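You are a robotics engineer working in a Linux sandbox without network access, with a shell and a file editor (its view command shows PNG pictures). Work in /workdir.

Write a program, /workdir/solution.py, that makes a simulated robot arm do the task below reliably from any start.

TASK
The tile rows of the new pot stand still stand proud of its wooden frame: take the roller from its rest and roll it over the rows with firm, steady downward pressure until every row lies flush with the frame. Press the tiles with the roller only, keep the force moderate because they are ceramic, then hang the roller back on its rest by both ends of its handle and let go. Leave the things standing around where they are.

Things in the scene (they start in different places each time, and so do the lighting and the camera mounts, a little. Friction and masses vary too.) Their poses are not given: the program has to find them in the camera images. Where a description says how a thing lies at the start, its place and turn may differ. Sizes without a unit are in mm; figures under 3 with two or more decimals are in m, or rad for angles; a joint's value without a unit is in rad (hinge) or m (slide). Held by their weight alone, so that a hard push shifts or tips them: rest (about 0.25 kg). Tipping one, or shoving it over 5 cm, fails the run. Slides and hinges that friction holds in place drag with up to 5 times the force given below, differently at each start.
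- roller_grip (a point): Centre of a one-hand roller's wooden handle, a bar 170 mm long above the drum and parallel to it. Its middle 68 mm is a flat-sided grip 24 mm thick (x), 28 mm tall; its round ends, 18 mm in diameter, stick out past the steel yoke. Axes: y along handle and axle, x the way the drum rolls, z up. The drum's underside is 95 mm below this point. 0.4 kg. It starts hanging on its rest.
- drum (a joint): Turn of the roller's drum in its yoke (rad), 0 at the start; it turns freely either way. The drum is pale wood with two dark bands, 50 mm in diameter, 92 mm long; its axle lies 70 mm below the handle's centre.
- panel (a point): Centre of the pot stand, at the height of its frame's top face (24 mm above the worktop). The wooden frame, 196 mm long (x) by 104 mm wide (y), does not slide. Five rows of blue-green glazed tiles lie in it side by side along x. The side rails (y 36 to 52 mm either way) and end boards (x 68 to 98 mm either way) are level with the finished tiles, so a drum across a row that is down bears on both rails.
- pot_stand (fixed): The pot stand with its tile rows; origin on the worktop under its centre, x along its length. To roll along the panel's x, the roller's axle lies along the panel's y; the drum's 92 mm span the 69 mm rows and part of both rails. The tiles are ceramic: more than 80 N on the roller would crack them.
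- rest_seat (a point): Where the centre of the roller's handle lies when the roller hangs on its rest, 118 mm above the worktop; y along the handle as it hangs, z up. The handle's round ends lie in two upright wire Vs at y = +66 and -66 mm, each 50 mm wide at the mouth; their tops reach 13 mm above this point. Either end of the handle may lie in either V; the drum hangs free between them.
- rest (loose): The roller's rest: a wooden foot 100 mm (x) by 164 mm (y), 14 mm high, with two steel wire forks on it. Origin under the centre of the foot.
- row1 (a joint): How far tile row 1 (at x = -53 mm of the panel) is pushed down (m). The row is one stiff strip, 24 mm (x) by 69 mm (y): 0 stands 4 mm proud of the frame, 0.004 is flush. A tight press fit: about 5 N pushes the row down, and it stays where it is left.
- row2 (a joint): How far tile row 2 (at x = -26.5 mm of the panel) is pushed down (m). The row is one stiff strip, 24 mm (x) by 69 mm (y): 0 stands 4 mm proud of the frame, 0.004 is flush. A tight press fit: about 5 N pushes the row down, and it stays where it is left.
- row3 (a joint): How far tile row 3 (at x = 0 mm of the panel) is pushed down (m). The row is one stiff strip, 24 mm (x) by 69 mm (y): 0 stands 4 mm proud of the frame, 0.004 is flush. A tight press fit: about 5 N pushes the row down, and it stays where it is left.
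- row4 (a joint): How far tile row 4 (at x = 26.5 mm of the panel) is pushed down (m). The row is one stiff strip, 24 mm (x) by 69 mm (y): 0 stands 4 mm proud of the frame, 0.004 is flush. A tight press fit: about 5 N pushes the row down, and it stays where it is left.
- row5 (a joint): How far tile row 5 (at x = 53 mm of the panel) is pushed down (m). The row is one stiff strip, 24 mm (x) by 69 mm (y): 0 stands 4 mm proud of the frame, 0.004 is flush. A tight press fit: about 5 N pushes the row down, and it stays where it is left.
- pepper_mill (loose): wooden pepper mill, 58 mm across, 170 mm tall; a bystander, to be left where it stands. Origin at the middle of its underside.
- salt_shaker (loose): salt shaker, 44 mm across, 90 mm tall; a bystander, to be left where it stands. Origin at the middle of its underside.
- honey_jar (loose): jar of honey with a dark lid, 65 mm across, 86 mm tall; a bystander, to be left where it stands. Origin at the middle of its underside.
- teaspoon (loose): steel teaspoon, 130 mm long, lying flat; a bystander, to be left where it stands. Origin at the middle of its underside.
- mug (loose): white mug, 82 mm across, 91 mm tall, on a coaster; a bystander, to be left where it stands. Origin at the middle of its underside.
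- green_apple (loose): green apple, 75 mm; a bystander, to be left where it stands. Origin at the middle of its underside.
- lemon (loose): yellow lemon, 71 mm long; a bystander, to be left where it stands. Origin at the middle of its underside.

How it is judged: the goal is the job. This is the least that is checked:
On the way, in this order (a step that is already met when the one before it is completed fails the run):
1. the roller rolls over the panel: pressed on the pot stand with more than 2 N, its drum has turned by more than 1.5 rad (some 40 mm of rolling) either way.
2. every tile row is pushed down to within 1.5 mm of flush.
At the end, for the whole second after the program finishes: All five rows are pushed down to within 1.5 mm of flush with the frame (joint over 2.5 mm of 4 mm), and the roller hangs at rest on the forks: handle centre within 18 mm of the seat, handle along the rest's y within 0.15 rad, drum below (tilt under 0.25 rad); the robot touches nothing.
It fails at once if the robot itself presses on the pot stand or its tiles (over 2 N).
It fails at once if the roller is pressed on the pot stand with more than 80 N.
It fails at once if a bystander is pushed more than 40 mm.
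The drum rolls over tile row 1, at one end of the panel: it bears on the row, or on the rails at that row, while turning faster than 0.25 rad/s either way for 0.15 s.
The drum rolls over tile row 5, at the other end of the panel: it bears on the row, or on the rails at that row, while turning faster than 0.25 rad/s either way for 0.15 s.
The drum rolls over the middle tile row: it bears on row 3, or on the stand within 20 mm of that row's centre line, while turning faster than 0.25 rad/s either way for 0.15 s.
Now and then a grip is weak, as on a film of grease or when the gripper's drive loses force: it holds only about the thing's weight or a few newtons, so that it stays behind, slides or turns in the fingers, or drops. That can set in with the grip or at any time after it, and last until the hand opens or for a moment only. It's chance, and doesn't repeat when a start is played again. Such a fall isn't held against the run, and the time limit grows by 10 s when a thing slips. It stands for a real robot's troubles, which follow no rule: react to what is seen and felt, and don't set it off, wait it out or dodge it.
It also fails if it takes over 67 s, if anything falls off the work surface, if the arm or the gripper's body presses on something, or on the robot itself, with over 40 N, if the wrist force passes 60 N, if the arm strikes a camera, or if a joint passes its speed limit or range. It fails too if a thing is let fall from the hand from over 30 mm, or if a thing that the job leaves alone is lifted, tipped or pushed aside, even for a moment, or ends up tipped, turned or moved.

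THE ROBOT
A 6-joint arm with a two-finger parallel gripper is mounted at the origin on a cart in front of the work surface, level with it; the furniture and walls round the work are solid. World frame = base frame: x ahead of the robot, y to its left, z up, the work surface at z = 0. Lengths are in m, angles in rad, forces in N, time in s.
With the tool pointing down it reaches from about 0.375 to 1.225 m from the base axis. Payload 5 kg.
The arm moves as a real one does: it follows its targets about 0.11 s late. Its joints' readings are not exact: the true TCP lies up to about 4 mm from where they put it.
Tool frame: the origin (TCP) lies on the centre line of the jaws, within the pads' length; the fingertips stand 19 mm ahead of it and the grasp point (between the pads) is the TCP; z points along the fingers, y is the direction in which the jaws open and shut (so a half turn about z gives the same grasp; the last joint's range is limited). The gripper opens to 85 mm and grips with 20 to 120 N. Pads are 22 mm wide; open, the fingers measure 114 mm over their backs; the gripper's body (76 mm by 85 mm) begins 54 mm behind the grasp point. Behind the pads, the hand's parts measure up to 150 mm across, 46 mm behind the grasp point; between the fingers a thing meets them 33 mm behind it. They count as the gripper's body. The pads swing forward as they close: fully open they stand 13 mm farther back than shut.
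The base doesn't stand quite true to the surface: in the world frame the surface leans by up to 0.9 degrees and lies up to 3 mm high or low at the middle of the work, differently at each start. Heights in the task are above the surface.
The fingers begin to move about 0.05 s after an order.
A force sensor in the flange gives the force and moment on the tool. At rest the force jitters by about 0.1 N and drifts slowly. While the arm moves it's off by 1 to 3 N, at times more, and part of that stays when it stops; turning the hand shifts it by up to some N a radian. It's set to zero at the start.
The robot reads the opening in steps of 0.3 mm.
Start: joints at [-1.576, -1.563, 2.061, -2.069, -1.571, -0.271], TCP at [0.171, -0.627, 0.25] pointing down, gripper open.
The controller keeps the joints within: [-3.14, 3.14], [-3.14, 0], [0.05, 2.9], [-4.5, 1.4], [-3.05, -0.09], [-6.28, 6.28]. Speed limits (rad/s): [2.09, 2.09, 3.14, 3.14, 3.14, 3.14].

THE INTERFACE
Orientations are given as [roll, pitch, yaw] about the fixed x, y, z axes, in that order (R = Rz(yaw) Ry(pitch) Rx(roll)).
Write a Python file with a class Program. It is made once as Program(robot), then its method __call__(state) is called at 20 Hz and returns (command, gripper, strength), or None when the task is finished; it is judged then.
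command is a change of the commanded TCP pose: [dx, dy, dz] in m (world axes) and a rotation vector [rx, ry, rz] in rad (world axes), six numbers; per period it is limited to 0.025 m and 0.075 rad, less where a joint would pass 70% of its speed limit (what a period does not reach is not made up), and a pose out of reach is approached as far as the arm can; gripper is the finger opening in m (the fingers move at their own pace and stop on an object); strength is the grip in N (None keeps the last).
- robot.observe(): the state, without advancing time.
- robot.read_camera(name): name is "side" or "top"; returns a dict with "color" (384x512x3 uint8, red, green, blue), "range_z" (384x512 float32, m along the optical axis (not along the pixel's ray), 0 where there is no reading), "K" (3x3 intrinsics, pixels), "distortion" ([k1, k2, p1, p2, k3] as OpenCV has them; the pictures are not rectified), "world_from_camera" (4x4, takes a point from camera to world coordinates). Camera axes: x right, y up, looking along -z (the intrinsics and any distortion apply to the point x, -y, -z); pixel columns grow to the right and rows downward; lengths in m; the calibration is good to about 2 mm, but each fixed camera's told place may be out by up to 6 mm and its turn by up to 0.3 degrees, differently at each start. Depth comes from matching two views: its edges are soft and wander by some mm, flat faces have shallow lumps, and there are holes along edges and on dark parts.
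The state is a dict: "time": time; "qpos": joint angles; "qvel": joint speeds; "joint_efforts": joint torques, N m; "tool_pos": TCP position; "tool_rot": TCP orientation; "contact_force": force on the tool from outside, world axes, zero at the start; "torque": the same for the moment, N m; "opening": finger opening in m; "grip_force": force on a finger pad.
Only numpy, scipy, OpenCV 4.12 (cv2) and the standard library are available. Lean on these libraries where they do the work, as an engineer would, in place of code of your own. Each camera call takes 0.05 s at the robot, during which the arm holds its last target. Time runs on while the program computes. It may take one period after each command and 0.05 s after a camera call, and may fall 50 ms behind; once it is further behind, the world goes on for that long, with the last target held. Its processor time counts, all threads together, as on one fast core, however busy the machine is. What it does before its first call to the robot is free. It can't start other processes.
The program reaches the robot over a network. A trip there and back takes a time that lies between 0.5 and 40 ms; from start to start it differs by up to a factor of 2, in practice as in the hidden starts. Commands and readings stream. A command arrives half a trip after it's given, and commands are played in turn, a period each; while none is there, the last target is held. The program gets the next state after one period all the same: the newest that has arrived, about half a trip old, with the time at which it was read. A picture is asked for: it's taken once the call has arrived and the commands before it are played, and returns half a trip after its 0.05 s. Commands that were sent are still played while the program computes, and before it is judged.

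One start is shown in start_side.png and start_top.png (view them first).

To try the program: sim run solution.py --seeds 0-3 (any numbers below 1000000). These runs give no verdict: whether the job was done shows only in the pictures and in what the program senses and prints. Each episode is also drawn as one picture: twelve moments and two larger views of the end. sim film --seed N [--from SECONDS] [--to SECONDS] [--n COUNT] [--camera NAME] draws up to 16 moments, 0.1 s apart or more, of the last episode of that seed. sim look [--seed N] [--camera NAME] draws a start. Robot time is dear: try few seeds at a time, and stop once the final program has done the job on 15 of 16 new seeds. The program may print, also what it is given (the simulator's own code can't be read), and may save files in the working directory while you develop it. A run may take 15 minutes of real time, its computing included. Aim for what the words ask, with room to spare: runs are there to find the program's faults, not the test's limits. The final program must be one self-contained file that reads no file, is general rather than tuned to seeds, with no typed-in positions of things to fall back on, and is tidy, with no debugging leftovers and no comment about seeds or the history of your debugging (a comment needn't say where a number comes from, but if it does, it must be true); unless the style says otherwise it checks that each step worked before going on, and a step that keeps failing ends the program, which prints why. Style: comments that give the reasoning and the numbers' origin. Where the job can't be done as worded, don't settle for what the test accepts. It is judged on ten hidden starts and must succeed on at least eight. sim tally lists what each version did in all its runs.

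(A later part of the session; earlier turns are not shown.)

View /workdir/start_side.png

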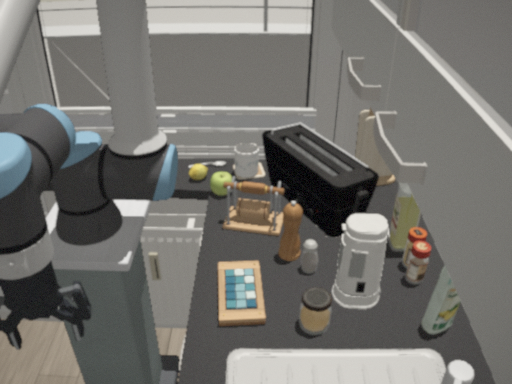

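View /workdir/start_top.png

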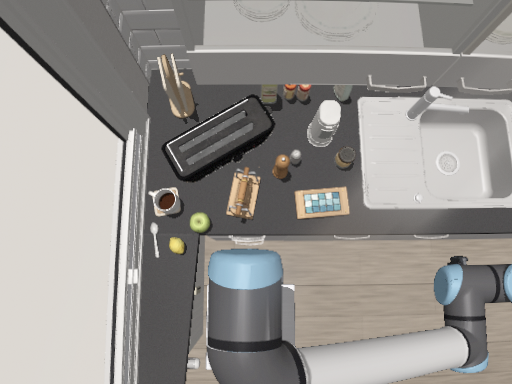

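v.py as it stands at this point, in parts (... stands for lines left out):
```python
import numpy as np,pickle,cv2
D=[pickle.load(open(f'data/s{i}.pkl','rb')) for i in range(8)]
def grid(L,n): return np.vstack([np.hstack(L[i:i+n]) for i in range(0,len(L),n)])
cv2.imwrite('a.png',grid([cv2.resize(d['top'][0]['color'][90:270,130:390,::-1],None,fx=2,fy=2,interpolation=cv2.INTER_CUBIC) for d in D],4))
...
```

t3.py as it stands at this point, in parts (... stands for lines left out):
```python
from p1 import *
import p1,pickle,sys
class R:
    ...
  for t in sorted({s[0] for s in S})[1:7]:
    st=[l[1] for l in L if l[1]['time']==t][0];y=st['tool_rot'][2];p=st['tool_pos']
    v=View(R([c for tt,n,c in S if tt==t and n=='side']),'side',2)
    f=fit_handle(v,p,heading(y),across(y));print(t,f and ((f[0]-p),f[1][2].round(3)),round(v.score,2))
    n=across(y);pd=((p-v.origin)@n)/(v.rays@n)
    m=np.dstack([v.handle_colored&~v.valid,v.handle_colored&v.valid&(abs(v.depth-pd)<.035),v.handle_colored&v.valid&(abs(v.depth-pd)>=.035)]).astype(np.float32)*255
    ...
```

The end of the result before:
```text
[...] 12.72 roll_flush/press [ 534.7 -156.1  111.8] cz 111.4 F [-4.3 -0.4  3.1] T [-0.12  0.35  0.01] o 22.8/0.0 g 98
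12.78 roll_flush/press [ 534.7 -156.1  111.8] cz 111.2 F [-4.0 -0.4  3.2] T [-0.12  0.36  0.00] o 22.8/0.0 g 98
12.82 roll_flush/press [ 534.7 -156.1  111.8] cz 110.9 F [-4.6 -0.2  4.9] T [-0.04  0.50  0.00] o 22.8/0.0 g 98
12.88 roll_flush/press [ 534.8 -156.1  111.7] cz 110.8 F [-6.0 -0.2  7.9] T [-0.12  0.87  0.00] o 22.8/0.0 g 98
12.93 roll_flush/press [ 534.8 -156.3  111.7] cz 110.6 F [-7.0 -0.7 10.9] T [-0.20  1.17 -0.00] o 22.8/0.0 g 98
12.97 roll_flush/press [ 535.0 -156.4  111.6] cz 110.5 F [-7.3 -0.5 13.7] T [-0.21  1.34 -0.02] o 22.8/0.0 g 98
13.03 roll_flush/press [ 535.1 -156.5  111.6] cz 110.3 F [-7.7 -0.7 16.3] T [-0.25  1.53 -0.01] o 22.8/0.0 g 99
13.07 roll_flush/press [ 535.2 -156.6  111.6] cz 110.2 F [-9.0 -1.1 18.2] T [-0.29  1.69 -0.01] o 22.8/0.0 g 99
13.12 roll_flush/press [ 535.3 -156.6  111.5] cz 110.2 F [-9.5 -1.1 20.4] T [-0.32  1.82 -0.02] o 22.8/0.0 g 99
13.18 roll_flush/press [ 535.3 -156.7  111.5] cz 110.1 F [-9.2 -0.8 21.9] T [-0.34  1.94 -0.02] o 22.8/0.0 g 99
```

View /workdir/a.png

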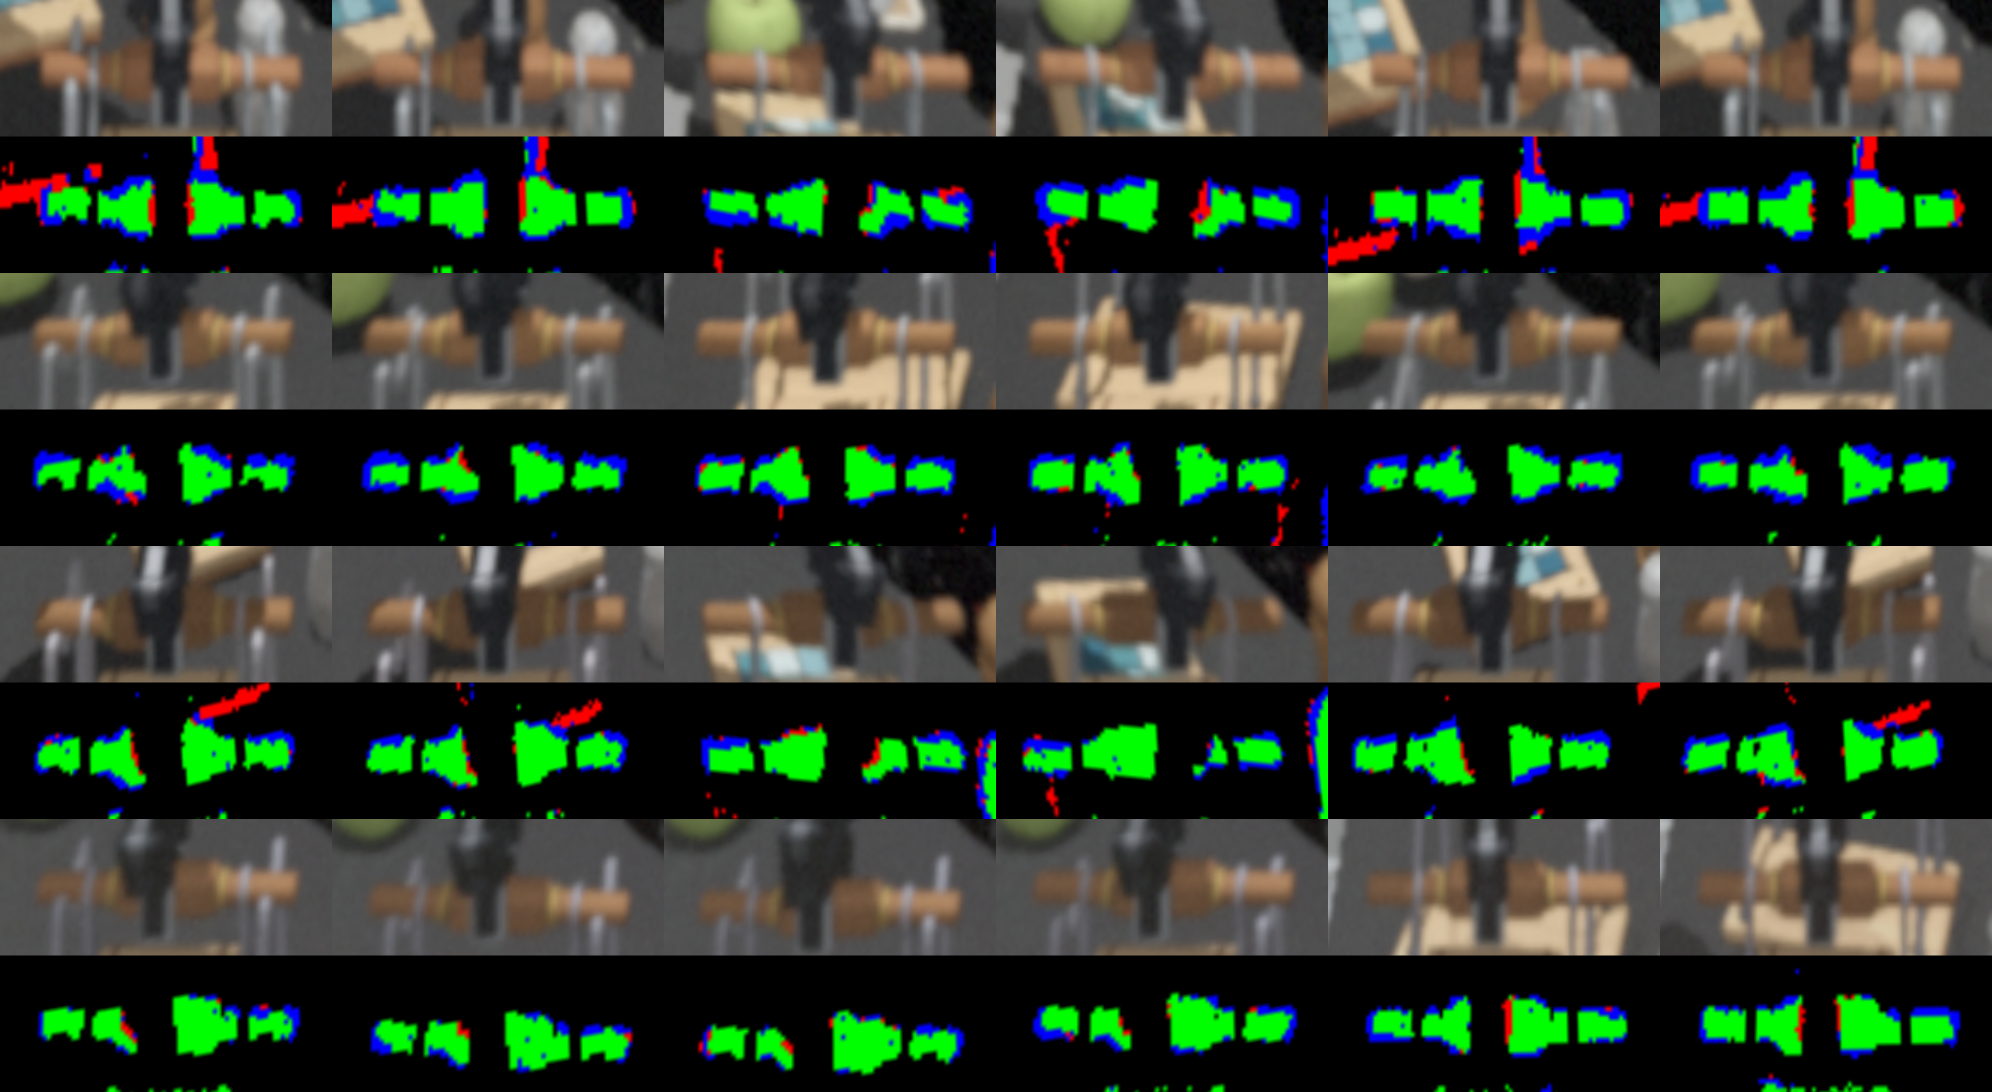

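```bash
cd /workdir; cat > solution.py <<'E'
"""Roll the tile rows of a pot stand flush with a hand roller, then hang the roller back.

The top camera finds the roller and the panel, and touch corrects it. The drum is rolled from
end board to end board under a regulated force, and the height of its path tells whether the rows
are down. The side camera and the force sensor watch the grip: a roller that slides is gripped
again, and one that falls is picked up, hung on its rest and taken from there.
"""
from collections import namedtuple

import cv2
import numpy as np
from scipy.spatial.transform import Rotation

cv2.setNumThreads(1)

DT = 0.05
UP = np.array([0.0, 0.0, 1.0])

# A point, and the heading of the roller's handle there.
Place = namedtuple("Place", "pos yaw")
# How the handle lies relative to a reference: along itself, upward, and its tilt (rad).
Lie = namedtuple("Lie", "along up tilt")

# Sizes from the task description (m).
HANDLE_LENGTH = 0.170
GRIP_THICKNESS = 0.024
AXLE_BELOW = 0.070
DRUM_RADIUS = 0.025
DRUM_BELOW = AXLE_BELOW + DRUM_RADIUS
SEAT_HEIGHT = 0.118
FORK_HEIGHT = 0.131
FORK_Y = 0.066
FOOT, FOOT_HEIGHT = np.array([0.164, 0.100]), 0.014     # along the handle, then across it
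FRAME, FRAME_HEIGHT = np.array([0.104, 0.196]), 0.024
WINDOW = np.array([0.072, 0.136])                       # the frame's opening, where the tiles lie
PROUD = 0.004
FINGERTIP = 0.019

CENTRED = Lie(0.0, 0.003, 0.0)      # the pads reach a little below the handle's centre
SOFT_GRIP, FIRM_GRIP = 20.0, 100.0
WIDE_OPENING = 0.054        # 15 mm each side of the grip, for the cameras' and the arm's errors
NARROW_OPENING = 0.044      # once touch has corrected those; fits between handle and drum
TRAVEL_HEIGHT = 0.25        # hand over the pepper mill, wrist under the wall cabinets
TEST_LIFT = 0.014           # a roller that stays behind is still between the pads
CARRY_LIFT = 0.038          # the handle's ends pass 16 mm over the forks' tops
STIFFNESS = 24000.0         # N/m, measured with the drum pressed on the frame
PRESS_FORCE = 34.0          # a row needs up to 5 x 5 N; the wrist takes 60 N and the tiles 80 N
ROLL_SPEED = 0.045
STROKE = 0.076              # puts the drum on the end boards, which span 68 to 98 mm
FLUSH = 0.0005
ATTEMPTS = 4


class Dropped(Exception):
    """The roller is no longer between the fingers."""


class Slipped(Exception):
    """The roller slides in the fingers while it is pressed on the panel."""


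class Failure(Exception):
    """A step failed for good; the program ends and prints why."""


def heading(yaw):
    return np.array([np.cos(yaw), np.sin(yaw), 0.0])


def across(yaw):
    return heading(yaw + np.pi / 2)


def bar_yaw(direction):
    """Heading of an undirected bar, within a quarter turn of straight ahead."""
    return float(np.arctan2(direction[1], direction[0]) + np.pi / 2) % np.pi - np.pi / 2


def raised(place, height):
    return Place(place.pos + height * UP, place.yaw)


def local(points, place):
    """Coordinates of `points` about `place`: along the handle, across it, up."""
    return (points - place.pos) @ np.c_[heading(place.yaw), across(place.yaw), UP]


def inside(points, place, size):
    return (np.abs(local(points, place)[..., :2]) < size / 2).all(axis=-1)


# ---------------------------------------------------------------- perception

class View:
    """Several frames of one camera, averaged and turned into world points."""

    _rays = {}

    def __init__(self, robot, name, frames, min_redness=1.18):
        shots = [robot.read_camera(name) for _ in range(frames)]
        self.K, self.distortion = shots[0]["K"], np.asarray(shots[0]["distortion"], float)
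        pose = shots[0]["world_from_camera"]
        self.origin, self.axes = pose[:3, 3], pose[:3, :3] * [1, -1, -1]
        self.color = np.mean([s["color"] for s in shots], axis=0, dtype=np.float32) + 1
        depths = np.array([s["range_z"] for s in shots])
        seen = (depths > 0).sum(axis=0)
        self.depth = depths.sum(axis=0) / np.maximum(seen, 1).astype(np.float32)
        self.valid = seen > frames / 2
        if name not in self._rays:
            pixels = np.indices(seen.shape, float)[::-1].reshape(2, -1).T
            flat = cv2.undistortPoints(pixels[:, None].copy(), self.K, self.distortion)
            rays = cv2.convertPointsToHomogeneous(flat).reshape(-1, 3) @ self.axes.T
            self._rays[name] = rays.reshape(*seen.shape, 3)
        self.rays = self._rays[name]
        self.points = self.origin + self.rays * self.depth[..., None]

        # The worktop is grey, so it gives the colour of the light.
        self.worktop = self.valid & (np.abs(self.points[..., 2]) < 0.02)
        grey = np.median(self.color[self.worktop][::7], axis=0)
        self.worktop &= np.abs(self.color[..., 1] / grey[1] - 1) < 0.3
        self.color *= grey.mean() / grey
        red, green, blue = cv2.split(self.color)
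        # Red over green is 1.24 to 1.35 on the handle, about 1.15 on pale wood, under 0.9 on tiles.
        self.redness = red / green
        self.handle_colored = (self.redness > min_redness) & (self.redness < 1.75) & (red > 40)
        self.tile_colored = (self.redness < 0.88) & (blue > 1.15 * red)
        self.wood_colored = red > 1.12 * blue

    def fit_worktop(self, centre=None):
        """Fit z = a x + b y + c to the worktop, within 0.3 m of `centre` if one is given."""
        points = self.points[self.worktop][::3]
        if centre is not None:
            points = points[np.linalg.norm(points[:, :2] - centre[:2], axis=1) < 0.3]
        design = np.c_[points[:, :2], np.ones(len(points))]
        keep = np.ones(len(points), bool)
        for limit in (0.010, 0.006, 0.005, 0.005):
            self.plane = np.linalg.lstsq(design[keep], points[keep, 2], rcond=None)[0]
            keep = np.abs(design @ self.plane - points[:, 2]) < limit
        self.height = self.points[..., 2] - self.floor(self.points)

    def floor(self, points):
        return points[..., :2] @ self.plane[:2] + self.plane[2]

    def on_worktop(self, point, height):
        return np.array([point[0], point[1], self.floor(point) + height])

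    def redraw(self, mask, centre, right, down, half_size):
        """`mask` as it appears on a plane through `centre`, at 1 mm a pixel."""
        size = (2 * half_size[0] + 1, 2 * half_size[1] + 1)
        corner = centre - (half_size[0] * right + half_size[1] * down) / 1000
        to_camera = self.axes.T @ np.c_[right / 1000, down / 1000, corner - self.origin]
        maps = cv2.initUndistortRectifyMap(self.K, self.distortion, np.linalg.inv(to_camera),
                                           np.eye(3), size, cv2.CV_32FC1)
        return cv2.remap(mask.astype(np.float32), *maps, cv2.INTER_LINEAR)

    def obstacles(self):
        """Points on things that stand on the worktop, without the smear at depth edges."""
        depth = np.where(self.valid, self.depth, 0).astype(np.float32)
        smooth = cv2.morphologyEx(depth, cv2.MORPH_GRADIENT, np.ones((3, 3), np.uint8)) < 0.03
        return self.points[self.valid & smooth & (self.height > 0.035) & (self.height < 0.3)]


def find_panel(view):
    """The panel's centre and the handle's heading for rolling it, from the frame's window."""
    tiles = view.tile_colored & view.valid & (np.abs(view.height - FRAME_HEIGHT) < 0.015)
    joined = cv2.dilate(tiles.astype(np.uint8), np.ones((5, 5), np.uint8))
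    count, labels, stats, _ = cv2.connectedComponentsWithStats(joined)
    if count < 2:
        raise Failure("no tiles in view")
    largest = 1 + np.argmax(stats[1:, cv2.CC_STAT_AREA])
    guess = view.on_worktop(view.points[tiles & (labels == largest)].mean(axis=0), FRAME_HEIGHT)

    # Some tiles are white, so take all that the wood encloses, with the joints closed.
    half = 110
    right, down = np.c_[np.eye(2), view.plane[:2]]
    window = view.redraw(view.wood_colored, guess, right, down, (half, half)) < 0.5
    window = cv2.morphologyEx(window.astype(np.uint8), cv2.MORPH_CLOSE, np.ones((9, 9), np.uint8))
    labels = cv2.connectedComponents(window)[1]
    pixels = cv2.findNonZero((labels == labels[half, half]).astype(np.uint8))
    corners = (cv2.boxPoints(cv2.minAreaRect(pixels)) - half) / 1000
    sides = sorted((corners[1] - corners[0], corners[2] - corners[1]), key=np.linalg.norm)
    size = np.linalg.norm(sides, axis=1)
    if np.abs(size - WINDOW).max() > 0.012:
        raise Failure(f"the tiles seen measure {size.round(3)} m, which is not the panel")
    return Place(view.on_worktop(guess[:2] + corners.mean(axis=0), FRAME_HEIGHT), bar_yaw(sides[0]))


def find_handle(points):
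    """Centre and direction of the best handle-sized, roughly level bar among `points`.

    A bar scores by how many centimetres of its length are occupied, so that the pepper mill,
    which has the handle's colour but is only 58 mm across, cannot win.
    """
    best, best_score = None, 11
    if len(points) > 20:
        a, b = points[np.random.default_rng(0).integers(len(points), size=(2, 20000))]
        span = np.linalg.norm(b - a, axis=1)
        usable = (span > 0.13) & (span < 0.18) & (np.abs(b - a)[:, 2] < 0.6 * span)
        for start, end in zip(a[usable][:400], b[usable][:400]):
            offset = points - (start + end) / 2
            along = offset @ (end - start) / np.linalg.norm(end - start)
            near = (np.abs(along) < 0.1) & ((offset ** 2).sum(axis=1) - along ** 2 < 0.014 ** 2)
            score = len(np.unique(np.floor(along[near] / 0.01))) + near.sum() / 100
            if score > best_score:
                best, best_score = points[near], score
    if best is None:
        raise Failure("the roller's handle is not in view")
    line = cv2.fitLine(best.astype(np.float32), cv2.DIST_L2, 0, 1e-4, 1e-4).ravel().astype(float)
    axis, middle = line[:3] * np.copysign(1, line[0]), line[3:]
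    along = (best - middle) @ axis
    return middle + axis * (along.min() + along.max()) / 2, axis


def match_outline(view, mask, centre, axis, side, weights):
    """Centre and direction of an outline in the plane of `axis` and `side`, or None.

    `weights(along, off)`, in mm from the outline's two centre lines, is positive where `mask`
    should be set and negative where it should not. The search covers 35 mm and 0.5 rad.
    """
    reach, half = 35, np.array([105, 90])
    image = view.redraw(mask, centre, axis, side, half + reach)
    y, x = np.mgrid[-half[1]:half[1] + 1, -half[0]:half[0] + 1].astype(np.float32)

    def match(angle):
        cos, sin = np.float32([np.cos(angle), np.sin(angle)])
        template = weights(np.abs(x * cos + y * sin), np.abs(y * cos - x * sin)).astype(np.float32)
        scores = cv2.matchTemplate(image, template / template[template > 0].sum(), cv2.TM_CCORR)
        _, score, _, where = cv2.minMaxLoc(scores)
        return score, angle, where

    _, angle, _ = max(map(match, np.linspace(-0.45, 0.45, 11)))
    score, angle, where = max(map(match, angle + np.linspace(-0.045, 0.045, 7)))
    if score < 0.35:
        return None
    shift = (np.array(where) - reach) / 1000
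    return centre + shift @ [axis, side], np.cos(angle) * axis + np.sin(angle) * side


def fit_handle(view, centre, axis, side):
    """The handle's centre and direction in a plane known to hold it, or None if it isn't there.

    Its outline in that plane is sharper than the depth, which only rejects the background
    here. Only the round ends count, as the hand may hide the grip.
    """
    normal = np.cross(axis, side)
    sight = centre - view.origin
    plane_depth = (sight @ normal) / (view.rays @ normal)
    mask = view.handle_colored & (~view.valid | (np.abs(view.depth - plane_depth) < 0.035))
    # Seen at a slant, the 9 mm radius covers more of the plane.
    radius = float(9 * np.hypot(1, (sight @ side) / (sight @ normal)))

    def weights(along, off):
        outside = np.maximum(along - 500 * HANDLE_LENGTH, off - radius)
        return np.clip(-outside / 2, -0.7, 1) * (outside < 7) * (along > 42)

    return match_outline(view, mask, centre, axis, side, weights)


def find_seat(view, guess):
    """The seat of a rest that stands near `guess`, from the outline of its foot."""
    def weights(along, off):
        outside = np.maximum(along - 500 * FOOT[0], off - 500 * FOOT[1])
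        return np.clip(-outside / 2, -1, 1) * (np.abs(outside) < 7)

    found = match_outline(view, view.wood_colored, view.on_worktop(guess.pos, FOOT_HEIGHT),
                          heading(guess.yaw), across(guess.yaw), weights)
    if found is None:
        raise Failure("the rest is no longer where it stood")
    return Place(view.on_worktop(found[0], SEAT_HEIGHT), bar_yaw(found[1]))


def find_swing(points, centre, axis):
    """Which way the drum points from the handle: the angle from straight down toward the left."""
    left = across(bar_yaw(axis))
    offset = (points - centre) @ np.c_[axis, left, np.cross(left, axis)]
    offset = offset[np.abs(offset[:, 0]) < 0.042, 1:]
    angles = np.arange(-2.4, 2.4, 0.03)
    axles = AXLE_BELOW * np.c_[np.sin(angles), np.cos(angles)]
    miss = np.linalg.norm(offset[:, None] - axles, axis=2) - DRUM_RADIUS
    votes = np.exp(-(miss / 0.004) ** 2).sum(axis=0)
    if votes.max() < 40:
        raise Failure("the drum is not in view")
    return angles[np.argmax(votes)]


def standing_proud(profile):
    """Greatest height of the drum's path over the line joining the two end boards."""
    x, z = profile.T
    ends = (x < x.min() + 0.003) | (x > x.max() - 0.003)
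    return (z - np.polyval(np.polyfit(x[ends], z[ends], 1), x)).max()


# ---------------------------------------------------------------- planning

# Boxes round the carried roller and the hand: half length along the handle, half width,
# and the underside's height over the handle's centre.
CARRIED = np.array([[0.054, DRUM_RADIUS, -DRUM_BELOW],      # drum and yoke
                    [HANDLE_LENGTH / 2, 0.010, -0.009],     # handle
                    [0.020, 0.030, -0.022],                 # fingers
                    [0.025, 0.065, 0.020],                  # finger links
                    [0.045, 0.045, 0.050]])                 # gripper's body


def clearance(obstacles, place, boxes=CARRIED):
    """Least distance from `boxes` at `place` to the obstacles, each solid below its top."""
    offset = local(obstacles, place)
    gaps = np.c_[np.abs(offset[:, :2]), -offset[:, 2]][:, None] - boxes * [1, 1, -1]
    return np.linalg.norm(np.maximum(gaps, 0), axis=2).min(initial=1.0)


def plan_carry(obstacles, seat, goal):
    """Waypoints from over the seat to `goal`: the lowest and simplest route that keeps clear.

    Low is better because a roller that slips then has little way to fall. The drum passes
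    between the forks only square to the rest, hence the corners beside the seat; pulling back
    toward the robot gets round the things that stand behind.
    """
    start = raised(seat, CARRY_LIFT)
    low, high = np.minimum(start.pos, goal.pos) - 0.16, np.maximum(start.pos, goal.pos) + 0.12
    obstacles = obstacles[((obstacles > low) & (obstacles < high))[:, :2].all(axis=1)]
    wanted = min(0.015, min(clearance(obstacles, p) for p in (start, goal)) - 0.002)
    out = across(seat.yaw) * np.sign(local(goal.pos, seat)[1])

    def beside(distance, back=0.0):
        return Place(start.pos + distance * out - back * heading(seat.yaw), seat.yaw)

    before_goal = Place(goal.pos - 0.06 * across(goal.yaw) * np.sign(local(goal.pos, seat)[1]), goal.yaw)
    choices = [[], [beside(0.06)], [beside(0.08)], [before_goal], [beside(0.065), before_goal],
               [beside(0.065), beside(0.09, 0.04)], [beside(0.065), beside(0.09, 0.08)]]
    best, best_gap = None, 0.002
    for rise in (0.0, 0.04, 0.08, 0.12):
        for corners in choices:
            route = [raised(p, rise) for p in [start, *corners, goal]]
            gap = np.inf
            for a, b in zip(route, route[1:]):
                for share in np.linspace(0, 1, 2 + int(np.linalg.norm(b.pos - a.pos) / 0.012)):
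                    if gap > best_gap:
                        place = Place(a.pos + share * (b.pos - a.pos), a.yaw + share * (b.yaw - a.yaw))
                        gap = min(gap, clearance(obstacles, place))
            if gap > best_gap:
                best, best_gap = [start, *route, goal], gap
                if gap >= wanted:
                    return best
    if best is None:
        raise Failure("no clear way between the rest and the panel")
    return best


# ---------------------------------------------------------------- motion

def tool_rotation(angles):
    """Fingers down, then (lean, tilt, yaw): the jaws close across the heading `yaw`, `tilt`
    raises the far end of a held handle and `lean` swings the fingers to the left."""
    return Rotation.from_euler("xyz", [np.pi + angles[0], -angles[1], angles[2]])


class Arm:
    """Motion primitives. Each is a generator that yields one command per period."""

    def __init__(self, state):
        self.state = state
        roll, pitch, yaw = state["tool_rot"]
        self.pos = np.array(state["tool_pos"], float)       # the commanded pose
        self.angles = np.array([roll % (2 * np.pi) - np.pi, -pitch, yaw])
        self.opening, self.strength = WIDE_OPENING, SOFT_GRIP
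        self.holding = False

    @property
    def support(self):
        """Upward force on the tool. Its zero wanders, so only differences are used."""
        return self.state["contact_force"][2]

    @property
    def firm(self):
        return self.state["grip_force"] > FIRM_GRIP / 2

    def step(self, pos=None, angles=None):
        pos = self.pos if pos is None else pos
        angles = self.angles if angles is None else angles
        turn = tool_rotation(angles) * tool_rotation(self.angles).inv()
        command = np.r_[pos - self.pos, turn.as_rotvec()]
        self.pos, self.angles = pos, angles
        yield command, self.opening, self.strength
        if self.holding and self.state["opening"] < GRIP_THICKNESS / 2:
            raise Dropped

    def wait(self, seconds):
        for _ in range(round(seconds / DT)):
            yield from self.step()

    def tare(self, key):
        """The mean of a reading once the arm has come to rest."""
        yield from self.wait(0.15)
        readings = []
        for _ in range(3):
            yield from self.step()
            readings.append(self.state[key])
        return np.mean(readings, axis=0)

    def move(self, pos, angles=None, speed=0.25, accel=0.8):
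        """A straight move with a cosine speed profile; a radian of turn counts as 0.25 m."""
        start, start_angles = self.pos, self.angles
        turn = np.zeros(3) if angles is None else np.array(angles) - start_angles
        length = max(np.linalg.norm(pos - start), 0.25 * np.linalg.norm(turn))
        seconds = max(np.pi / 2 * length / speed, np.pi * np.sqrt(length / (2 * accel)))
        steps = int(np.ceil(seconds / DT)) if length > 1e-4 else 0
        for i in range(1, steps + 1):
            share = (1 - np.cos(np.pi * i / steps)) / 2
            yield from self.step(start + share * (pos - start), start_angles + share * turn)

    def travel(self, pos, angles):
        """Go over everything to the point above `pos`, with an empty hand."""
        yield from self.move(np.r_[self.pos[:2], TRAVEL_HEIGHT], speed=0.3, accel=1.2)
        yield from self.move(np.r_[pos[:2], TRAVEL_HEIGHT], angles, speed=0.35 if
                             abs(angles[2] - self.angles[2]) > 2 else 0.45, accel=1.2)

    def touch_down(self, expected, beyond):
        """Sink by `expected`, and up to `beyond` more, until something pushes back.

        Returns the force reading from before the contact, or None if there was none. Stepping
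        back to the measured height cancels most of the arm's lag: the force overshoots by about
        1.3 N for each mm/s, which is safe at 20 mm/s and gentle at 8 mm/s.
        """
        free = (yield from self.tare("contact_force"))[2]
        goal = self.pos[2] - expected
        while self.pos[2] > goal - beyond:
            speed = 0.020 if self.pos[2] > goal + 0.006 else 0.008
            yield from self.step(self.pos - speed * DT * UP)
            if self.support - free > 2.5:
                yield from self.step(np.r_[self.pos[:2], self.state["tool_pos"][2]])
                return free
        return None

    def grip(self, thickest=GRIP_THICKNESS + 0.003):
        """Close firmly; True if the pads bear on something as thick as the handle."""
        self.opening, self.strength = 0.0, FIRM_GRIP
        yield from self.wait(0.35)
        self.holding = self.firm and GRIP_THICKNESS - 0.004 < self.state["opening"] < thickest
        return self.holding

    def open(self, opening):
        self.holding = False
        self.opening, self.strength = opening, SOFT_GRIP

    def close_centred(self, yaw):
        """Close slowly on the hanging handle, stepping aside when one pad meets it first.

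        A push of under 3 N tips the rest. The pads are 0.3 m from the sensor, which makes its
        moment the finer signal: 0.15 N m is half a newton.
        """
        for _ in range(3):
            zero = yield from self.tare("torque")
            push = 0.0
            while abs(push) < 0.15 and self.opening > GRIP_THICKNESS - 0.003:
                self.opening -= 0.001
                yield from self.step()
                push = (self.state["torque"] - zero) @ heading(yaw)
            gap = self.state["opening"] - GRIP_THICKNESS
            if abs(push) < 0.15 or gap < 0.002:
                break
            self.opening = self.state["opening"] + 0.001
            yield from self.move(self.pos + np.sign(push) * gap / 2 * across(yaw))
            self.opening = GRIP_THICKNESS + gap / 2 + 0.002
        return (yield from self.grip())


# ---------------------------------------------------------------- the job

class Program:
    """Places are kept in the arm's own coordinates. The cameras may be a centimetre off those:
    `top_bias` and `side_bias`, settled by the first grasp, are added to what they show."""

    def __init__(self, robot):
        self.robot = robot
        self.arm = None
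        self.script = self.run()
        self.hold = CENTRED         # the handle relative to the TCP
        self.flush = False
        self.side_bias = None

    def __call__(self, state):
        if self.arm is None:
            self.arm = Arm(state)
        self.arm.state = state
        return next(self.script, None)

    def say(self, text):
        print(f"{self.arm.state['time']:5.1f} s: {text}")

    def run(self):
        try:
            self.survey()
            hanging = True
            for _ in range(ATTEMPTS + 1):
                try:
                    if hanging:
                        yield from self.take_roller()
                        yield from self.roll_flush()
                    else:
                        yield from self.recover_roller()
                except Dropped:
                    self.say("the roller has left the fingers")
                yield from self.withdraw()
                hanging = self.roller_hangs()
                if hanging and self.flush:
                    self.say("done: the rows are flush and the roller hangs on its rest")
                    return
            raise Failure("the roller keeps getting away")
        except Failure as failure:
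            self.say(f"giving up: {failure}")

    # ---- looking

    def survey(self):
        """Find the panel, the hanging roller and everything that stands round them."""
        self.lookout = self.arm.pos, self.arm.angles
        top, side = View(self.robot, "top", 5), View(self.robot, "side", 4)
        top.fit_worktop()
        handle = top.handle_colored & top.valid & (np.abs(top.height - SEAT_HEIGHT - 0.007) < 0.025)
        centre, axis = find_handle(top.points[handle])
        handle &= np.linalg.norm(top.points - centre, axis=2) < 0.03
        self.handle_redness = np.median(top.redness[handle])
        middle = (centre + find_panel(top).pos) / 2
        top.fit_worktop(middle)
        side.fit_worktop(middle)
        panel, yaw = find_panel(top), bar_yaw(axis)
        found = fit_handle(top, top.on_worktop(centre, SEAT_HEIGHT), heading(yaw), across(yaw))
        if found is None:
            raise Failure("what was taken for the handle does not have its outline")
        seat = Place(found[0], bar_yaw(found[1]))

        # The cameras' errors are independent, so their mean is the best guess before touching.
        self.top_bias = UP * (side.floor(seat.pos) - top.floor(seat.pos)) / 2
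        seen = fit_handle(side, seat.pos, heading(seat.yaw), UP)
        if seen is not None:
            self.top_bias += heading(seat.yaw) * local(seen[0], seat)[0] / 2
        self.seat = Place(seat.pos + self.top_bias, seat.yaw)
        self.panel = Place(panel.pos + self.top_bias, panel.yaw)
        self.slope = np.r_[top.plane[:2] + side.plane[:2], 0] / 2

        # The highest point of each 5 mm cell is enough, and the rest is left out.
        points = top.obstacles()
        points = points[~inside(points, seat, np.array([HANDLE_LENGTH + 0.02, FOOT[1] + 0.01]))]
        points = points[np.argsort(-points[:, 2])]
        self.clutter = points[np.unique(np.round(points[:, :2] / 0.005), axis=0, return_index=True)[1]]
        self.say(f"roller at {self.seat.pos.round(3)}, panel at {self.panel.pos.round(3)}")

    def obstacles(self):
        """What the camera saw, and the forks from their known size: they are too thin to see well."""
        pos, yaw = raised(self.seat, FORK_HEIGHT - SEAT_HEIGHT)
        forks = [pos + y * heading(yaw) + x * across(yaw)
                 for y in (-FORK_Y, FORK_Y) for x in np.linspace(-0.04, 0.04, 9)]
        return np.vstack([self.clutter + self.top_bias, forks])

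    def ground(self, points):
        """Height of the worktop, the rest's foot or the panel under `points`, with 5 mm to the side."""
        worktop = self.panel.pos[2] - FRAME_HEIGHT + (points - self.panel.pos) @ self.slope
        return worktop + np.select([inside(points, self.panel, WINDOW + 0.01) & (not self.flush),
                                    inside(points, self.panel, FRAME + 0.01),
                                    inside(points, self.seat, FOOT + 0.01)],
                                   [FRAME_HEIGHT + PROUD, FRAME_HEIGHT, FOOT_HEIGHT])

    def see_handle(self, place):
        """How the handle lies relative to `place`, by the side camera, or None if it isn't there."""
        guess = place if self.side_bias is None else Place(place.pos - self.side_bias, place.yaw)
        seen = fit_handle(View(self.robot, "side", 2), guess.pos, heading(place.yaw), UP)
        if seen is None:
            return None
        along, _, up = local(seen[0], guess)
        return Lie(along, up, np.arcsin(seen[1][2]))

    def roller_hangs(self):
        return seated(self.see_handle(self.seat))

    def check_hold(self):
        """Measure how the roller sits in the fingers; True if the grip is firm and has held."""
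        arm = self.arm
        yield from arm.wait(0.15)
        place = self.roller_place()
        lie = self.see_handle(place)
        if lie is None and arm.state["grip_force"] < 1:
            raise Dropped
        # The limits are about twice the scatter of the camera's readings.
        if lie is None or (abs(lie.along) < 0.007 and abs(lie.up) < 0.004 and abs(lie.tilt) < 0.07):
            return arm.firm
        self.say(f"the roller has moved in the fingers by {np.round(lie, 3)}")
        seen = place.pos + lie.along * heading(place.yaw) + lie.up * UP
        along, _, ahead = tool_rotation(arm.angles).inv().apply(seen - arm.pos)
        self.hold = Lie(along, -ahead, lie.tilt - arm.angles[1])
        return False

    # ---- handling

    def held_offset(self, angles):
        return tool_rotation(angles).apply([self.hold.along, 0, -self.hold.up])

    def roller_place(self):
        return Place(self.arm.pos + self.held_offset(self.arm.angles), self.arm.angles[2])

    def bring(self, place):
        """Move so that the handle lies level at `place`, however it sits in the fingers."""
        angles = [0.0, -np.clip(self.hold.tilt, -0.35, 0.35), place.yaw]
        yield from self.arm.move(place.pos - self.held_offset(angles), angles)

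    def lift_and_check(self):
        yield from self.arm.move(self.arm.pos + TEST_LIFT * UP)
        return (yield from self.check_hold())

    def set_down(self, place):
        """Lower the roller from above `place`; returns the force reading with it hanging free."""
        above = raised(place, self.roller_place().pos[2] - place.pos[2])
        yield from self.bring(above)
        free = yield from self.arm.touch_down(above.pos[2] - place.pos[2], 0.020)
        if free is None:
            raise Failure("nothing takes the roller's weight where it should")
        return free

    def take_roller(self):
        """Grasp the hanging roller and lift it just off its seat, again if it does not follow."""
        arm, yaw = self.arm, self.seat.yaw
        arm.open(WIDE_OPENING)
        if self.side_bias is None or np.linalg.norm((arm.pos - self.seat.pos)[:2]) > 0.03:
            yield from arm.travel(self.seat.pos, [0, 0, yaw])
        for _ in range(ATTEMPTS):
            self.hold = CENTRED
            lie = None if self.side_bias is None else self.see_handle(self.seat)
            # A roller that hangs off-centre is still gripped, and later rolled, by its middle.
            along = 0.0 if lie is None or abs(lie.along) < 0.003 else lie.along
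            yield from self.bring(Place(self.seat.pos + along * heading(yaw), yaw))
            before = arm.pos
            if (yield from arm.close_centred(yaw)):
                self.adopt_touch(arm.pos - before)
                if (yield from self.lift_and_check()):
                    return
                yield from self.set_down(self.seat)
            self.say("the grip is not good; gripping again")
            arm.open(NARROW_OPENING)
            yield from arm.wait(0.4)
        raise Failure("cannot get a firm grip on the roller")

    def adopt_touch(self, shift):
        """The pads have found the handle: correct the seat, and the first time the cameras too."""
        self.seat = Place(self.seat.pos + shift, self.seat.yaw)
        if self.side_bias is None:
            self.top_bias = self.top_bias + shift
            self.panel = Place(self.panel.pos + shift, self.panel.yaw)
            lie = self.see_handle(self.seat) or Lie(0, 0, 0)
            self.side_bias = -(lie.along * heading(self.seat.yaw) + lie.up * UP)

    def hang_roller(self, seat):
        """Lay the handle's ends in the forks, and see that they are in before letting go."""
        for _ in range(ATTEMPTS):
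            yield from self.bring(raised(seat, CARRY_LIFT))
            yield from self.check_hold()
            yield from self.set_down(seat)
            lie = self.see_handle(seat)
            if seated(lie) or (lie is None and abs(self.roller_place().pos[2] - seat.pos[2]) < 0.005):
                return
            self.say("the handle is not down in both forks; trying again")
            yield from self.arm.move(self.arm.pos + TEST_LIFT * UP)
        raise Failure("the handle does not go into the forks")

    def withdraw(self):
        arm = self.arm
        arm.open(NARROW_OPENING)
        yield from arm.wait(0.4)
        yield from arm.move(np.r_[arm.pos[:2], max(arm.pos[2], self.seat.pos[2] + 0.07)])
        yield from arm.wait(0.15)

    # ---- rolling

    def on_panel(self, x, sideways=0.0):
        """Where the handle is when the drum stands on the frame at `x` along the panel."""
        offset = x * across(self.panel.yaw) + sideways * heading(self.panel.yaw)
        return Place(self.panel.pos + offset + (DRUM_BELOW + offset @ self.slope) * UP, self.panel.yaw)

    def choose_track(self, obstacles):
        """The panel's centre line, or up to 6 mm beside it if the handle would pass too near
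        something: the drum still reaches both rails up to 10 mm off."""
        def room(sideways):
            return min(0.010, *(clearance(obstacles, self.on_panel(x, sideways))
                                for x in np.linspace(-STROKE, STROKE, 9)))
        return max((0.0, -0.003, 0.003, -0.006, 0.006), key=room)

    def roll_flush(self):
        """Carry the roller to the panel, roll the rows down and hang it back."""
        obstacles = self.obstacles()
        self.track = self.choose_track(obstacles)
        near_end = STROKE * np.sign(local(self.seat.pos, self.panel)[1])
        landing = self.on_panel(near_end, self.track)
        route = plan_carry(obstacles, self.seat, raised(landing, CARRY_LIFT))
        for place in route:
            yield from self.bring(place)
        held = yield from self.check_hold()
        self.free = yield from self.set_down(landing)
        if not held or self.roller_place().pos[2] - landing.pos[2] > 0.006:
            yield from self.regrip()
        yield from self.roll_rounds(near_end)
        yield from self.leave_panel()
        for place in reversed(route):
            yield from self.bring(place)
        yield from self.hang_roller(self.seat)
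        if not self.flush:
            yield from self.withdraw()
            raise Failure("the rows could not be rolled flush; the roller is back on its rest")

    def roll_rounds(self, near_end):
        """Roll out and back, a little harder each round, until the way back is level."""
        rounds = slips = 0
        while not self.flush and rounds < 3 and slips < ATTEMPTS:
            force = PRESS_FORCE + 4 * rounds
            try:
                yield from self.press(force)
                yield from self.stroke(-near_end, force)
                proud = standing_proud((yield from self.stroke(near_end, force)))
            except Slipped:
                self.say("the roller slides in the fingers")
                yield from self.regrip(slips)
                slips += 1
                continue
            self.say(f"rolled with {force:.0f} N; the highest row stands {1000 * proud:.1f} mm proud")
            self.flush = proud < FLUSH
            rounds += 1

    def panel_x(self):
        return local(self.roller_place().pos, self.panel)[1]

    def force_step(self, force):
        """Height change for one period: a fifth of the error, as the loop is three periods late."""
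        error = self.arm.support - self.free - force
        return np.clip(0.2 * error / STIFFNESS, -0.00025, 0.001) * UP

    def press(self, force):
        """Build up the force. That takes 1.5 mm, or 5.5 mm on a proud row; more means sliding."""
        arm = self.arm
        bottom = arm.pos[2] - 0.007
        while arm.support - self.free < 0.85 * force:
            if arm.pos[2] < bottom:
                raise Slipped
            yield from arm.step(arm.pos + self.force_step(force))

    def stroke(self, end, force):
        """Roll to `end` under steady force; returns the measured heights along the panel."""
        arm, forward = self.arm, across(self.panel.yaw)
        direction = forward + (forward @ self.slope) * UP
        profile, speed, light, dwell = [], 0.0, 0, 4
        while dwell:
            left = end - self.panel_x()
            dwell -= int(abs(left) < 1e-4)
            speed = min(speed + 0.2 * DT, ROLL_SPEED, np.sqrt(0.3 * abs(left)))
            advance = np.clip(left, -speed * DT, speed * DT)
            yield from arm.step(arm.pos + advance * direction + self.force_step(force))
            light = light + 1 if arm.support - self.free < force / 2 or not arm.firm else 0
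            if light > 4:
                raise Slipped
            tool = arm.state["tool_pos"]
            profile.append((local(tool, self.panel)[1], tool[2]))
        return np.array(profile)

    def regrip(self, earlier=0):
        """Renew the grip with the drum standing on the panel.

        The jaws stay closer than the handle's 37 mm diagonal, so that it cannot topple
        between them; they open a little more for each regrip that did not help.
        """
        arm = self.arm
        self.say("gripping again on the panel")
        for attempt in range(earlier, earlier + ATTEMPTS):
            place = self.on_panel(self.panel_x(), self.track)
            arm.open(min(0.032 + 0.002 * attempt, 0.036))
            self.hold = CENTRED
            yield from arm.wait(0.15)
            yield from self.bring(place)
            yield from arm.wait(0.1)
            if (yield from arm.grip()):
                return
            if abs(arm.state["opening"] - GRIP_THICKNESS) > 0.003:
                raise Dropped
        raise Failure("cannot get a firm grip on the roller")

    def leave_panel(self):
        for attempt in range(ATTEMPTS):
            if (yield from self.lift_and_check()):
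                return
            yield from self.set_down(self.on_panel(self.panel_x(), self.track))
            yield from self.regrip(attempt)
        raise Failure("the roller does not come up from the panel")

    # ---- after a fall

    def find_fallen(self):
        """Find the rest again, and the roller: its handle's centre and direction, and its swing."""
        # On the wood of the panel or the rest, only its colour tells the handle apart.
        top = View(self.robot, "top", 5, max(1.18, self.handle_redness - 0.06))
        top.fit_worktop(self.panel.pos)
        seat = find_seat(top, Place(self.seat.pos - self.top_bias, self.seat.yaw))
        self.seat = Place(seat.pos + self.top_bias, seat.yaw)
        points = top.points + self.top_bias
        lying = top.valid & (top.height < 0.16) & (points[..., 2] > self.ground(points) + 0.008)
        centre, axis = find_handle(points[lying & top.handle_colored])
        # The surface in view is on average 9 mm nearer than the handle's axis.
        sight = centre - self.top_bias - top.origin
        centre = centre - self.top_bias + 0.009 * sight / np.linalg.norm(sight)
        centre, axis = fit_handle(top, centre, axis, across(bar_yaw(axis))) or (centre, axis)
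        centre = centre + self.top_bias
        return centre, axis, find_swing(points[lying], centre, axis)

    def recover_roller(self):
        """Pick the roller up as it lies and hang it on the rest, where the drum swings down."""
        arm = self.arm
        self.say("the roller is not on its rest; looking for it")
        yield from arm.travel(*self.lookout)
        yield from arm.wait(0.15)
        centre, axis, swing = self.find_fallen()
        self.say(f"its handle is at {centre.round(3)}, the drum swung out by {swing:.2f} rad")
        # The grip is four-sided: take the pair of faces that is nearer to upright.
        quarter = int(np.clip(np.round(swing / (np.pi / 2)), -1, 1))
        yield from self.pick_up(centre, axis, swing - quarter * np.pi / 2)

        seat = self.seat
        if quarter:
            seat = self.seat_with_room(quarter)
        height = TRAVEL_HEIGHT - (0.02 if quarter else 0)
        yield from arm.move(np.r_[arm.pos[:2], height])
        yield from self.bring(Place(np.r_[seat.pos[:2], height], seat.yaw))
        yield from self.hang_roller(seat)

        # Opening slowly lets the handle turn between the pads, which keep it in the forks.
        arm.holding, arm.strength = False, FIRM_GRIP
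        for opening in np.linspace(arm.state["opening"], 0.040, 24):
            arm.opening = opening
            yield from arm.step()
        yield from arm.wait(1.2)
        yield from self.withdraw()
        yield from self.bring(Place(self.roller_place().pos, self.seat.yaw))

    def pick_up(self, centre, axis, lean):
        """Grip the fallen roller's handle with the fingertips, clear of what it lies on."""
        arm = self.arm
        if np.linalg.norm(centre[:2]) < 0.38:
            raise Failure("the roller lies too near the base to be reached")
        # The pads turn the handle through the remaining angle; leaning fully would lower one finger.
        angles = [np.clip(lean / 2, -0.4, 0.4), np.clip(np.arcsin(axis[2]), -0.35, 0.35), bar_yaw(axis)]
        rotation = tool_rotation(angles)
        tips = centre + rotation.apply([[x, y, 0] for x in (-0.011, 0.011) for y in (-0.03, -0.014, 0.014, 0.03)])
        past_centre = min(0.016, (tips[:, 2] - self.ground(tips)).min() - 0.008)
        if past_centre < -0.005:
            raise Failure("there is no room for the fingers round the fallen handle")
        self.hold = Lie(0.0, past_centre - FINGERTIP, 0.0)
        grasp = centre - self.held_offset(angles)
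        arm.open(NARROW_OPENING)
        yield from arm.travel(grasp, angles)
        yield from arm.move(grasp + 0.03 * UP)
        if (yield from arm.touch_down(0.03, 0.0)) is not None:
            self.say("the fingers met something on the way down")
            yield from arm.move(arm.pos + 0.002 * UP)
        yield from arm.wait(0.15)
        while arm.opening > GRIP_THICKNESS:
            arm.opening -= 0.002
            yield from arm.step()
        if not (yield from arm.grip(thickest=0.038)):
            raise Dropped

    def seat_with_room(self, quarter):
        """The seat, turned end for end if the drum, held out level, has more room on that side."""
        def room(seat):
            drum = Place(seat.pos + quarter * AXLE_BELOW * across(seat.yaw), seat.yaw)
            box = np.array([[0.054, DRUM_RADIUS, -DRUM_RADIUS - 0.02]])
            return min(0.010, clearance(self.clutter + self.top_bias, drum, box))
        turned = Place(self.seat.pos, self.seat.yaw - np.copysign(np.pi, self.seat.yaw - self.arm.angles[2]))
        return max((self.seat, turned), key=room)


def seated(lie):
    """Whether a handle that lies so relative to the seat is down in both forks."""
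    return lie is not None and abs(lie.along) < 0.014 and abs(lie.up) < 0.006 and abs(lie.tilt) < 0.08
E
cat > grab.py <<'E'
import numpy as np, pickle, os, time
class Program:
    def __init__(s, robot): s.r=robot
    def __call__(s, st):
        d={'st':st}
        for n in ('top','side'):
            d[n]=[s.r.read_camera(n) for _ in range(5 if n=='top' else 3)]
        fn='data/g%d.pkl'%(time.time()*1000%1e8)
        pickle.dump(d,open(fn,'wb')); print(fn)
E
sim run grab.py --seeds 8-23 | grep -E "^seed|data" | paste - - | awk '{gsub(":","",$2); print "mv",$NF,"data/s"$2".pkl"}' | sh
cat > t4.py <<'E'
from solution import *
import pickle,time,sys
class R:
    def __init__(s,d): s.d=d;s.i=0
    def read_camera(s,n): s.i+=1; return s.d[n][s.i%len(s.d[n])]
np.set_printoptions(precision=3,suppress=True,linewidth=200)
for i in range(24):
    d=pickle.load(open(f'data/s{i}.pkl','rb'));View._rays.clear()
    P=Program(R(d));P.arm=Arm(d['st']);P.say=lambda t:0
    try:
        P.survey();o=P.obstacles();t=time.time();tr=P.choose_track(o)
        ne=STROKE*np.sign(local(P.seat.pos,P.panel)[1]);r=plan_carry(o,P.seat,raised(P.on_panel(ne,tr),CARRY_LIFT));t=time.time()-t
        cl=[clearance(o,P.on_panel(x,tr)) for x in np.linspace(-STROKE,STROKE,9)]
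        top=View(R(d),'top',5);top.fit_worktop(P.panel.pos);s=find_seat(top,P.seat)
        op=clearance(P.clutter+P.top_bias,P.seat,np.array([[.085,.01,-.009],[.02,.045,-.022],[.025,.072,.02],[.045,.045,.05]]))
        print(i,P.seat.pos,'%.2f'%P.seat.yaw,P.panel.pos,'%.2f'%P.panel.yaw,'bias',P.top_bias*1e3//1,'tr',tr,'cl %.0f grasp %.0f'%(min(cl)*1e3,op*1e3),'route',len(r)-4,'rise %.2f'%(r[1].pos[2]-r[0].pos[2]),'foot',(local(s.pos+P.top_bias,P.seat)*1e3).round(),'%.3f'%(s.yaw-P.seat.yaw),'red %.2f t %.2f'%(P.handle_redness,t))
    except Failure as e: print(i,e)
E
OMP_NUM_THREADS=1 python3 t4.py
sed -i 's/from p1 import/from solution import/; s/import p1,/import /; s/heading(y),across(y));print(t,f and ((f\[0\]-p),f\[1\]\[2\].round(3)),round(v.score,2))/heading(y),UP);print(t,f and ((f[0]-p),f[1][2].round(3)))/' t3.py; OMP_NUM_THREADS=1 python3 t3.py data/r16479982.pkl data/r16479312.pkl
```

```text
0 [0.459 0.021 0.12 ] 0.16 [ 0.472 -0.166  0.025] -0.17 bias [-3. -1. -1.] tr 0.0 cl 26 grasp 53 route 1 rise 0.00 foot [1. 2. 0.] -0.015 red 1.30 t 0.09
1 [ 0.553 -0.206  0.115] -0.06 [0.431 0.044 0.023] 0.28 bias [ 2. -1.  1.] tr 0.0 cl 15 grasp 47 route 0 rise 0.08 foot [-3.  1. -0.] -0.015 red 1.34 t 0.18
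2 [ 0.492 -0.07   0.12 ] -0.30 [ 0.462 -0.274  0.023] -0.21 bias [-2.  0. -2.] tr 0.0 cl 26 grasp 79 route 1 rise 0.00 foot [-2.  2.  0.] -0.015 red 1.28 t 0.14
3 [ 0.496 -0.33   0.113] -0.24 [ 0.518 -0.088  0.019] 0.20 bias [ 0. -1. -4.] tr 0.0 cl 16 grasp 51 route 0 rise 0.00 foot [-2.  2.  0.] -0.015 red 1.29 t 0.14
4 [ 0.472 -0.085  0.12 ] -0.24 [ 0.465 -0.3    0.026] 0.00 bias [ 2. -1.  2.] tr 0.0 cl 40 grasp 78 route 1 rise 0.00 foot [ 3.  1. -0.] 0.015 red 1.28 t 0.13
5 [ 0.448 -0.181  0.116] -0.33 [0.466 0.003 0.024] -0.35 bias [-2.  0.  3.] tr -0.006 cl 10 grasp 82 route 1 rise 0.00 foot [-3.  2.  0.] 0.015 red 1.28 t 0.14
6 [ 0.47  -0.038  0.124] -0.12 [ 0.524 -0.265  0.029] -0.26 bias [ 2. -1. -4.] tr 0.0 cl 37 grasp 65 route 1 rise 0.00 foot [-5. -0. -0.] 0.015 red 1.24 t 0.13
7 [ 0.477 -0.16   0.115] 0.22 [0.461 0.036 0.023] -0.08 bias [-3. -1.  1.] tr 0.0 cl 11 grasp 68 route 1 rise 0.00 foot [-1.  2. -0.] 0.015 red 1.31 t 0.08
8 [ 0.486 -0.075  0.117] -0.11 [ 0.501 -0.259  0.023] -0.10 bias [ 0. -1.  1.] tr 0.0 cl 11 grasp 86 route 1 rise 0.00 foot [-5.  2. -0.] 0.015 red 1.29 t 0.09
9 [ 0.467 -0.243  0.119] 0.29 [ 0.524 -0.036  0.024] 0.28 bias [-5. -2. -3.] tr -0.003 cl 13 grasp 60 route 1 rise 0.00 foot [-2.  1.  0.] 0.015 red 1.30 t 0.08
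10 [0.452 0.008 0.118] 0.25 [ 0.488 -0.291  0.021] -0.22 bias [-1. -1.  6.] tr 0.0 cl 27 grasp 66 route 0 rise 0.00 foot [0. 1. 0.] -0.015 red 1.28 t 0.07
11 [ 0.437 -0.019  0.117] -0.25 [ 0.454 -0.215  0.024] -0.31 bias [ 4. -2.  2.] tr 0.006 cl 10 grasp 101 route 1 rise 0.00 foot [ 0. -0. -0.] -0.015 red 1.29 t 0.08
12 [ 0.451 -0.222  0.12 ] -0.27 [ 0.479 -0.027  0.025] 0.03 bias [-1.  0. -2.] tr 0.0 cl 27 grasp 77 route 0 rise 0.00 foot [-1. -0. -0.] -0.015 red 1.31 t 0.07
13 [ 0.452 -0.22   0.12 ] -0.34 [ 0.476 -0.006  0.027] -0.14 bias [-3.  1.  1.] tr 0.0 cl 15 grasp 88 route 1 rise 0.00 foot [-3. -0. -0.] -0.015 red 1.28 t 0.08
14 [ 0.452 -0.202  0.118] 0.16 [ 0.44  -0.012  0.023] 0.30 bias [-1. -1. -4.] tr 0.0 cl 16 grasp 80 route 1 rise 0.00 foot [ 0. -0.  0.] -0.015 red 1.30 t 0.08
15 [ 0.447 -0.106  0.112] -0.12 [ 0.503 -0.288  0.016] -0.08 bias [-1.  0. -3.] tr -0.006 cl 7 grasp 94 route 1 rise 0.00 foot [1. 3. 0.] 0.015 red 1.27 t 0.08
16 [ 0.516 -0.234  0.122] 0.26 [ 0.475 -0.011  0.026] -0.05 bias [ 2.  0. -1.] tr 0.0 cl 18 grasp 66 route 1 rise 0.00 foot [-4. -0.  0.] -0.015 red 1.29 t 0.14
17 [0.44  0.004 0.12 ] 0.07 [ 0.533 -0.296  0.023] -0.40 bias [ 0.  0. -3.] tr 0.0 cl 23 grasp 73 route 1 rise 0.04 foot [-3.  2.  0.] 0.015 red 1.29 t 0.20
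18 [ 0.436 -0.222  0.115] 0.05 [0.475 0.045 0.023] -0.03 bias [-2. -1.  7.] tr -0.006 cl 1 grasp 73 route 1 rise 0.00 foot [-1.  2. -0.] -0.015 red 1.27 t 0.12
19 [ 0.482 -0.2    0.112] 0.03 [0.461 0.005 0.019] -0.31 bias [-2. -1.  3.] tr 0.0 cl 24 grasp 59 route 1 rise 0.00 foot [ 2.  3. -0.] -0.015 red 1.30 t 0.17
20 [ 0.514 -0.225  0.119] 0.35 [ 0.424 -0.051  0.022] -0.17 bias [-2. -1. -2.] tr 0.0 cl 15 grasp 76 route 1 rise 0.00 foot [ 1.  4. -0.] -0.015 red 1.32 t 0.08
21 [ 0.438 -0.019  0.122] -0.28 [ 0.496 -0.241  0.028] -0.38 bias [-5.  1. -6.] tr 0.0 cl 28 grasp 103 route 1 rise 0.00 foot [-4.  0.  0.] 0.015 red 1.27 t 0.07
22 [ 0.486 -0.241  0.121] 0.23 [0.432 0.03  0.026] 0.28 bias [0. 0. 1.] tr 0.0 cl 31 grasp 45 route 1 rise 0.00 foot [-2.  1. -0.] 0.015 red 1.30 t 0.16
23 [ 0.455 -0.093  0.123] -0.20 [ 0.444 -0.287  0.031] 0.02 bias [-4.  0.  1.] tr 0.0 cl 43 grasp 105 route 1 rise 0.00 foot [-2.  1.  0.] -0.015 red 1.29 t 0.14
6.8083 (array([ 0.003 , -0.0002, -0.002 ]), np.float64(-0.015))
7.4083 (array([ 0.003 , -0.0002, -0.002 ]), np.float64(-0.015))
10.7417 (array([ 0.0067,  0.002 , -0.003 ]), np.float64(-0.015))
21.8167 (array([0.0048, 0.0014, 0.    ]), np.float64(-0.03))
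25.175 (array([ 0.005 , -0.0003, -0.002 ]), np.float64(-0.015))
26.1167 (array([ 0.001 , -0.0001, -0.002 ]), np.float64(-0.015))
6.3417 None
7.0 None
9.3 (array([ 0.0029,  0.0006, -0.002 ]), np.float64(0.015))
21.275 (array([-0.0059, -0.0012, -0.002 ]), np.float64(0.015))
23.55 None
24.4833 None
```

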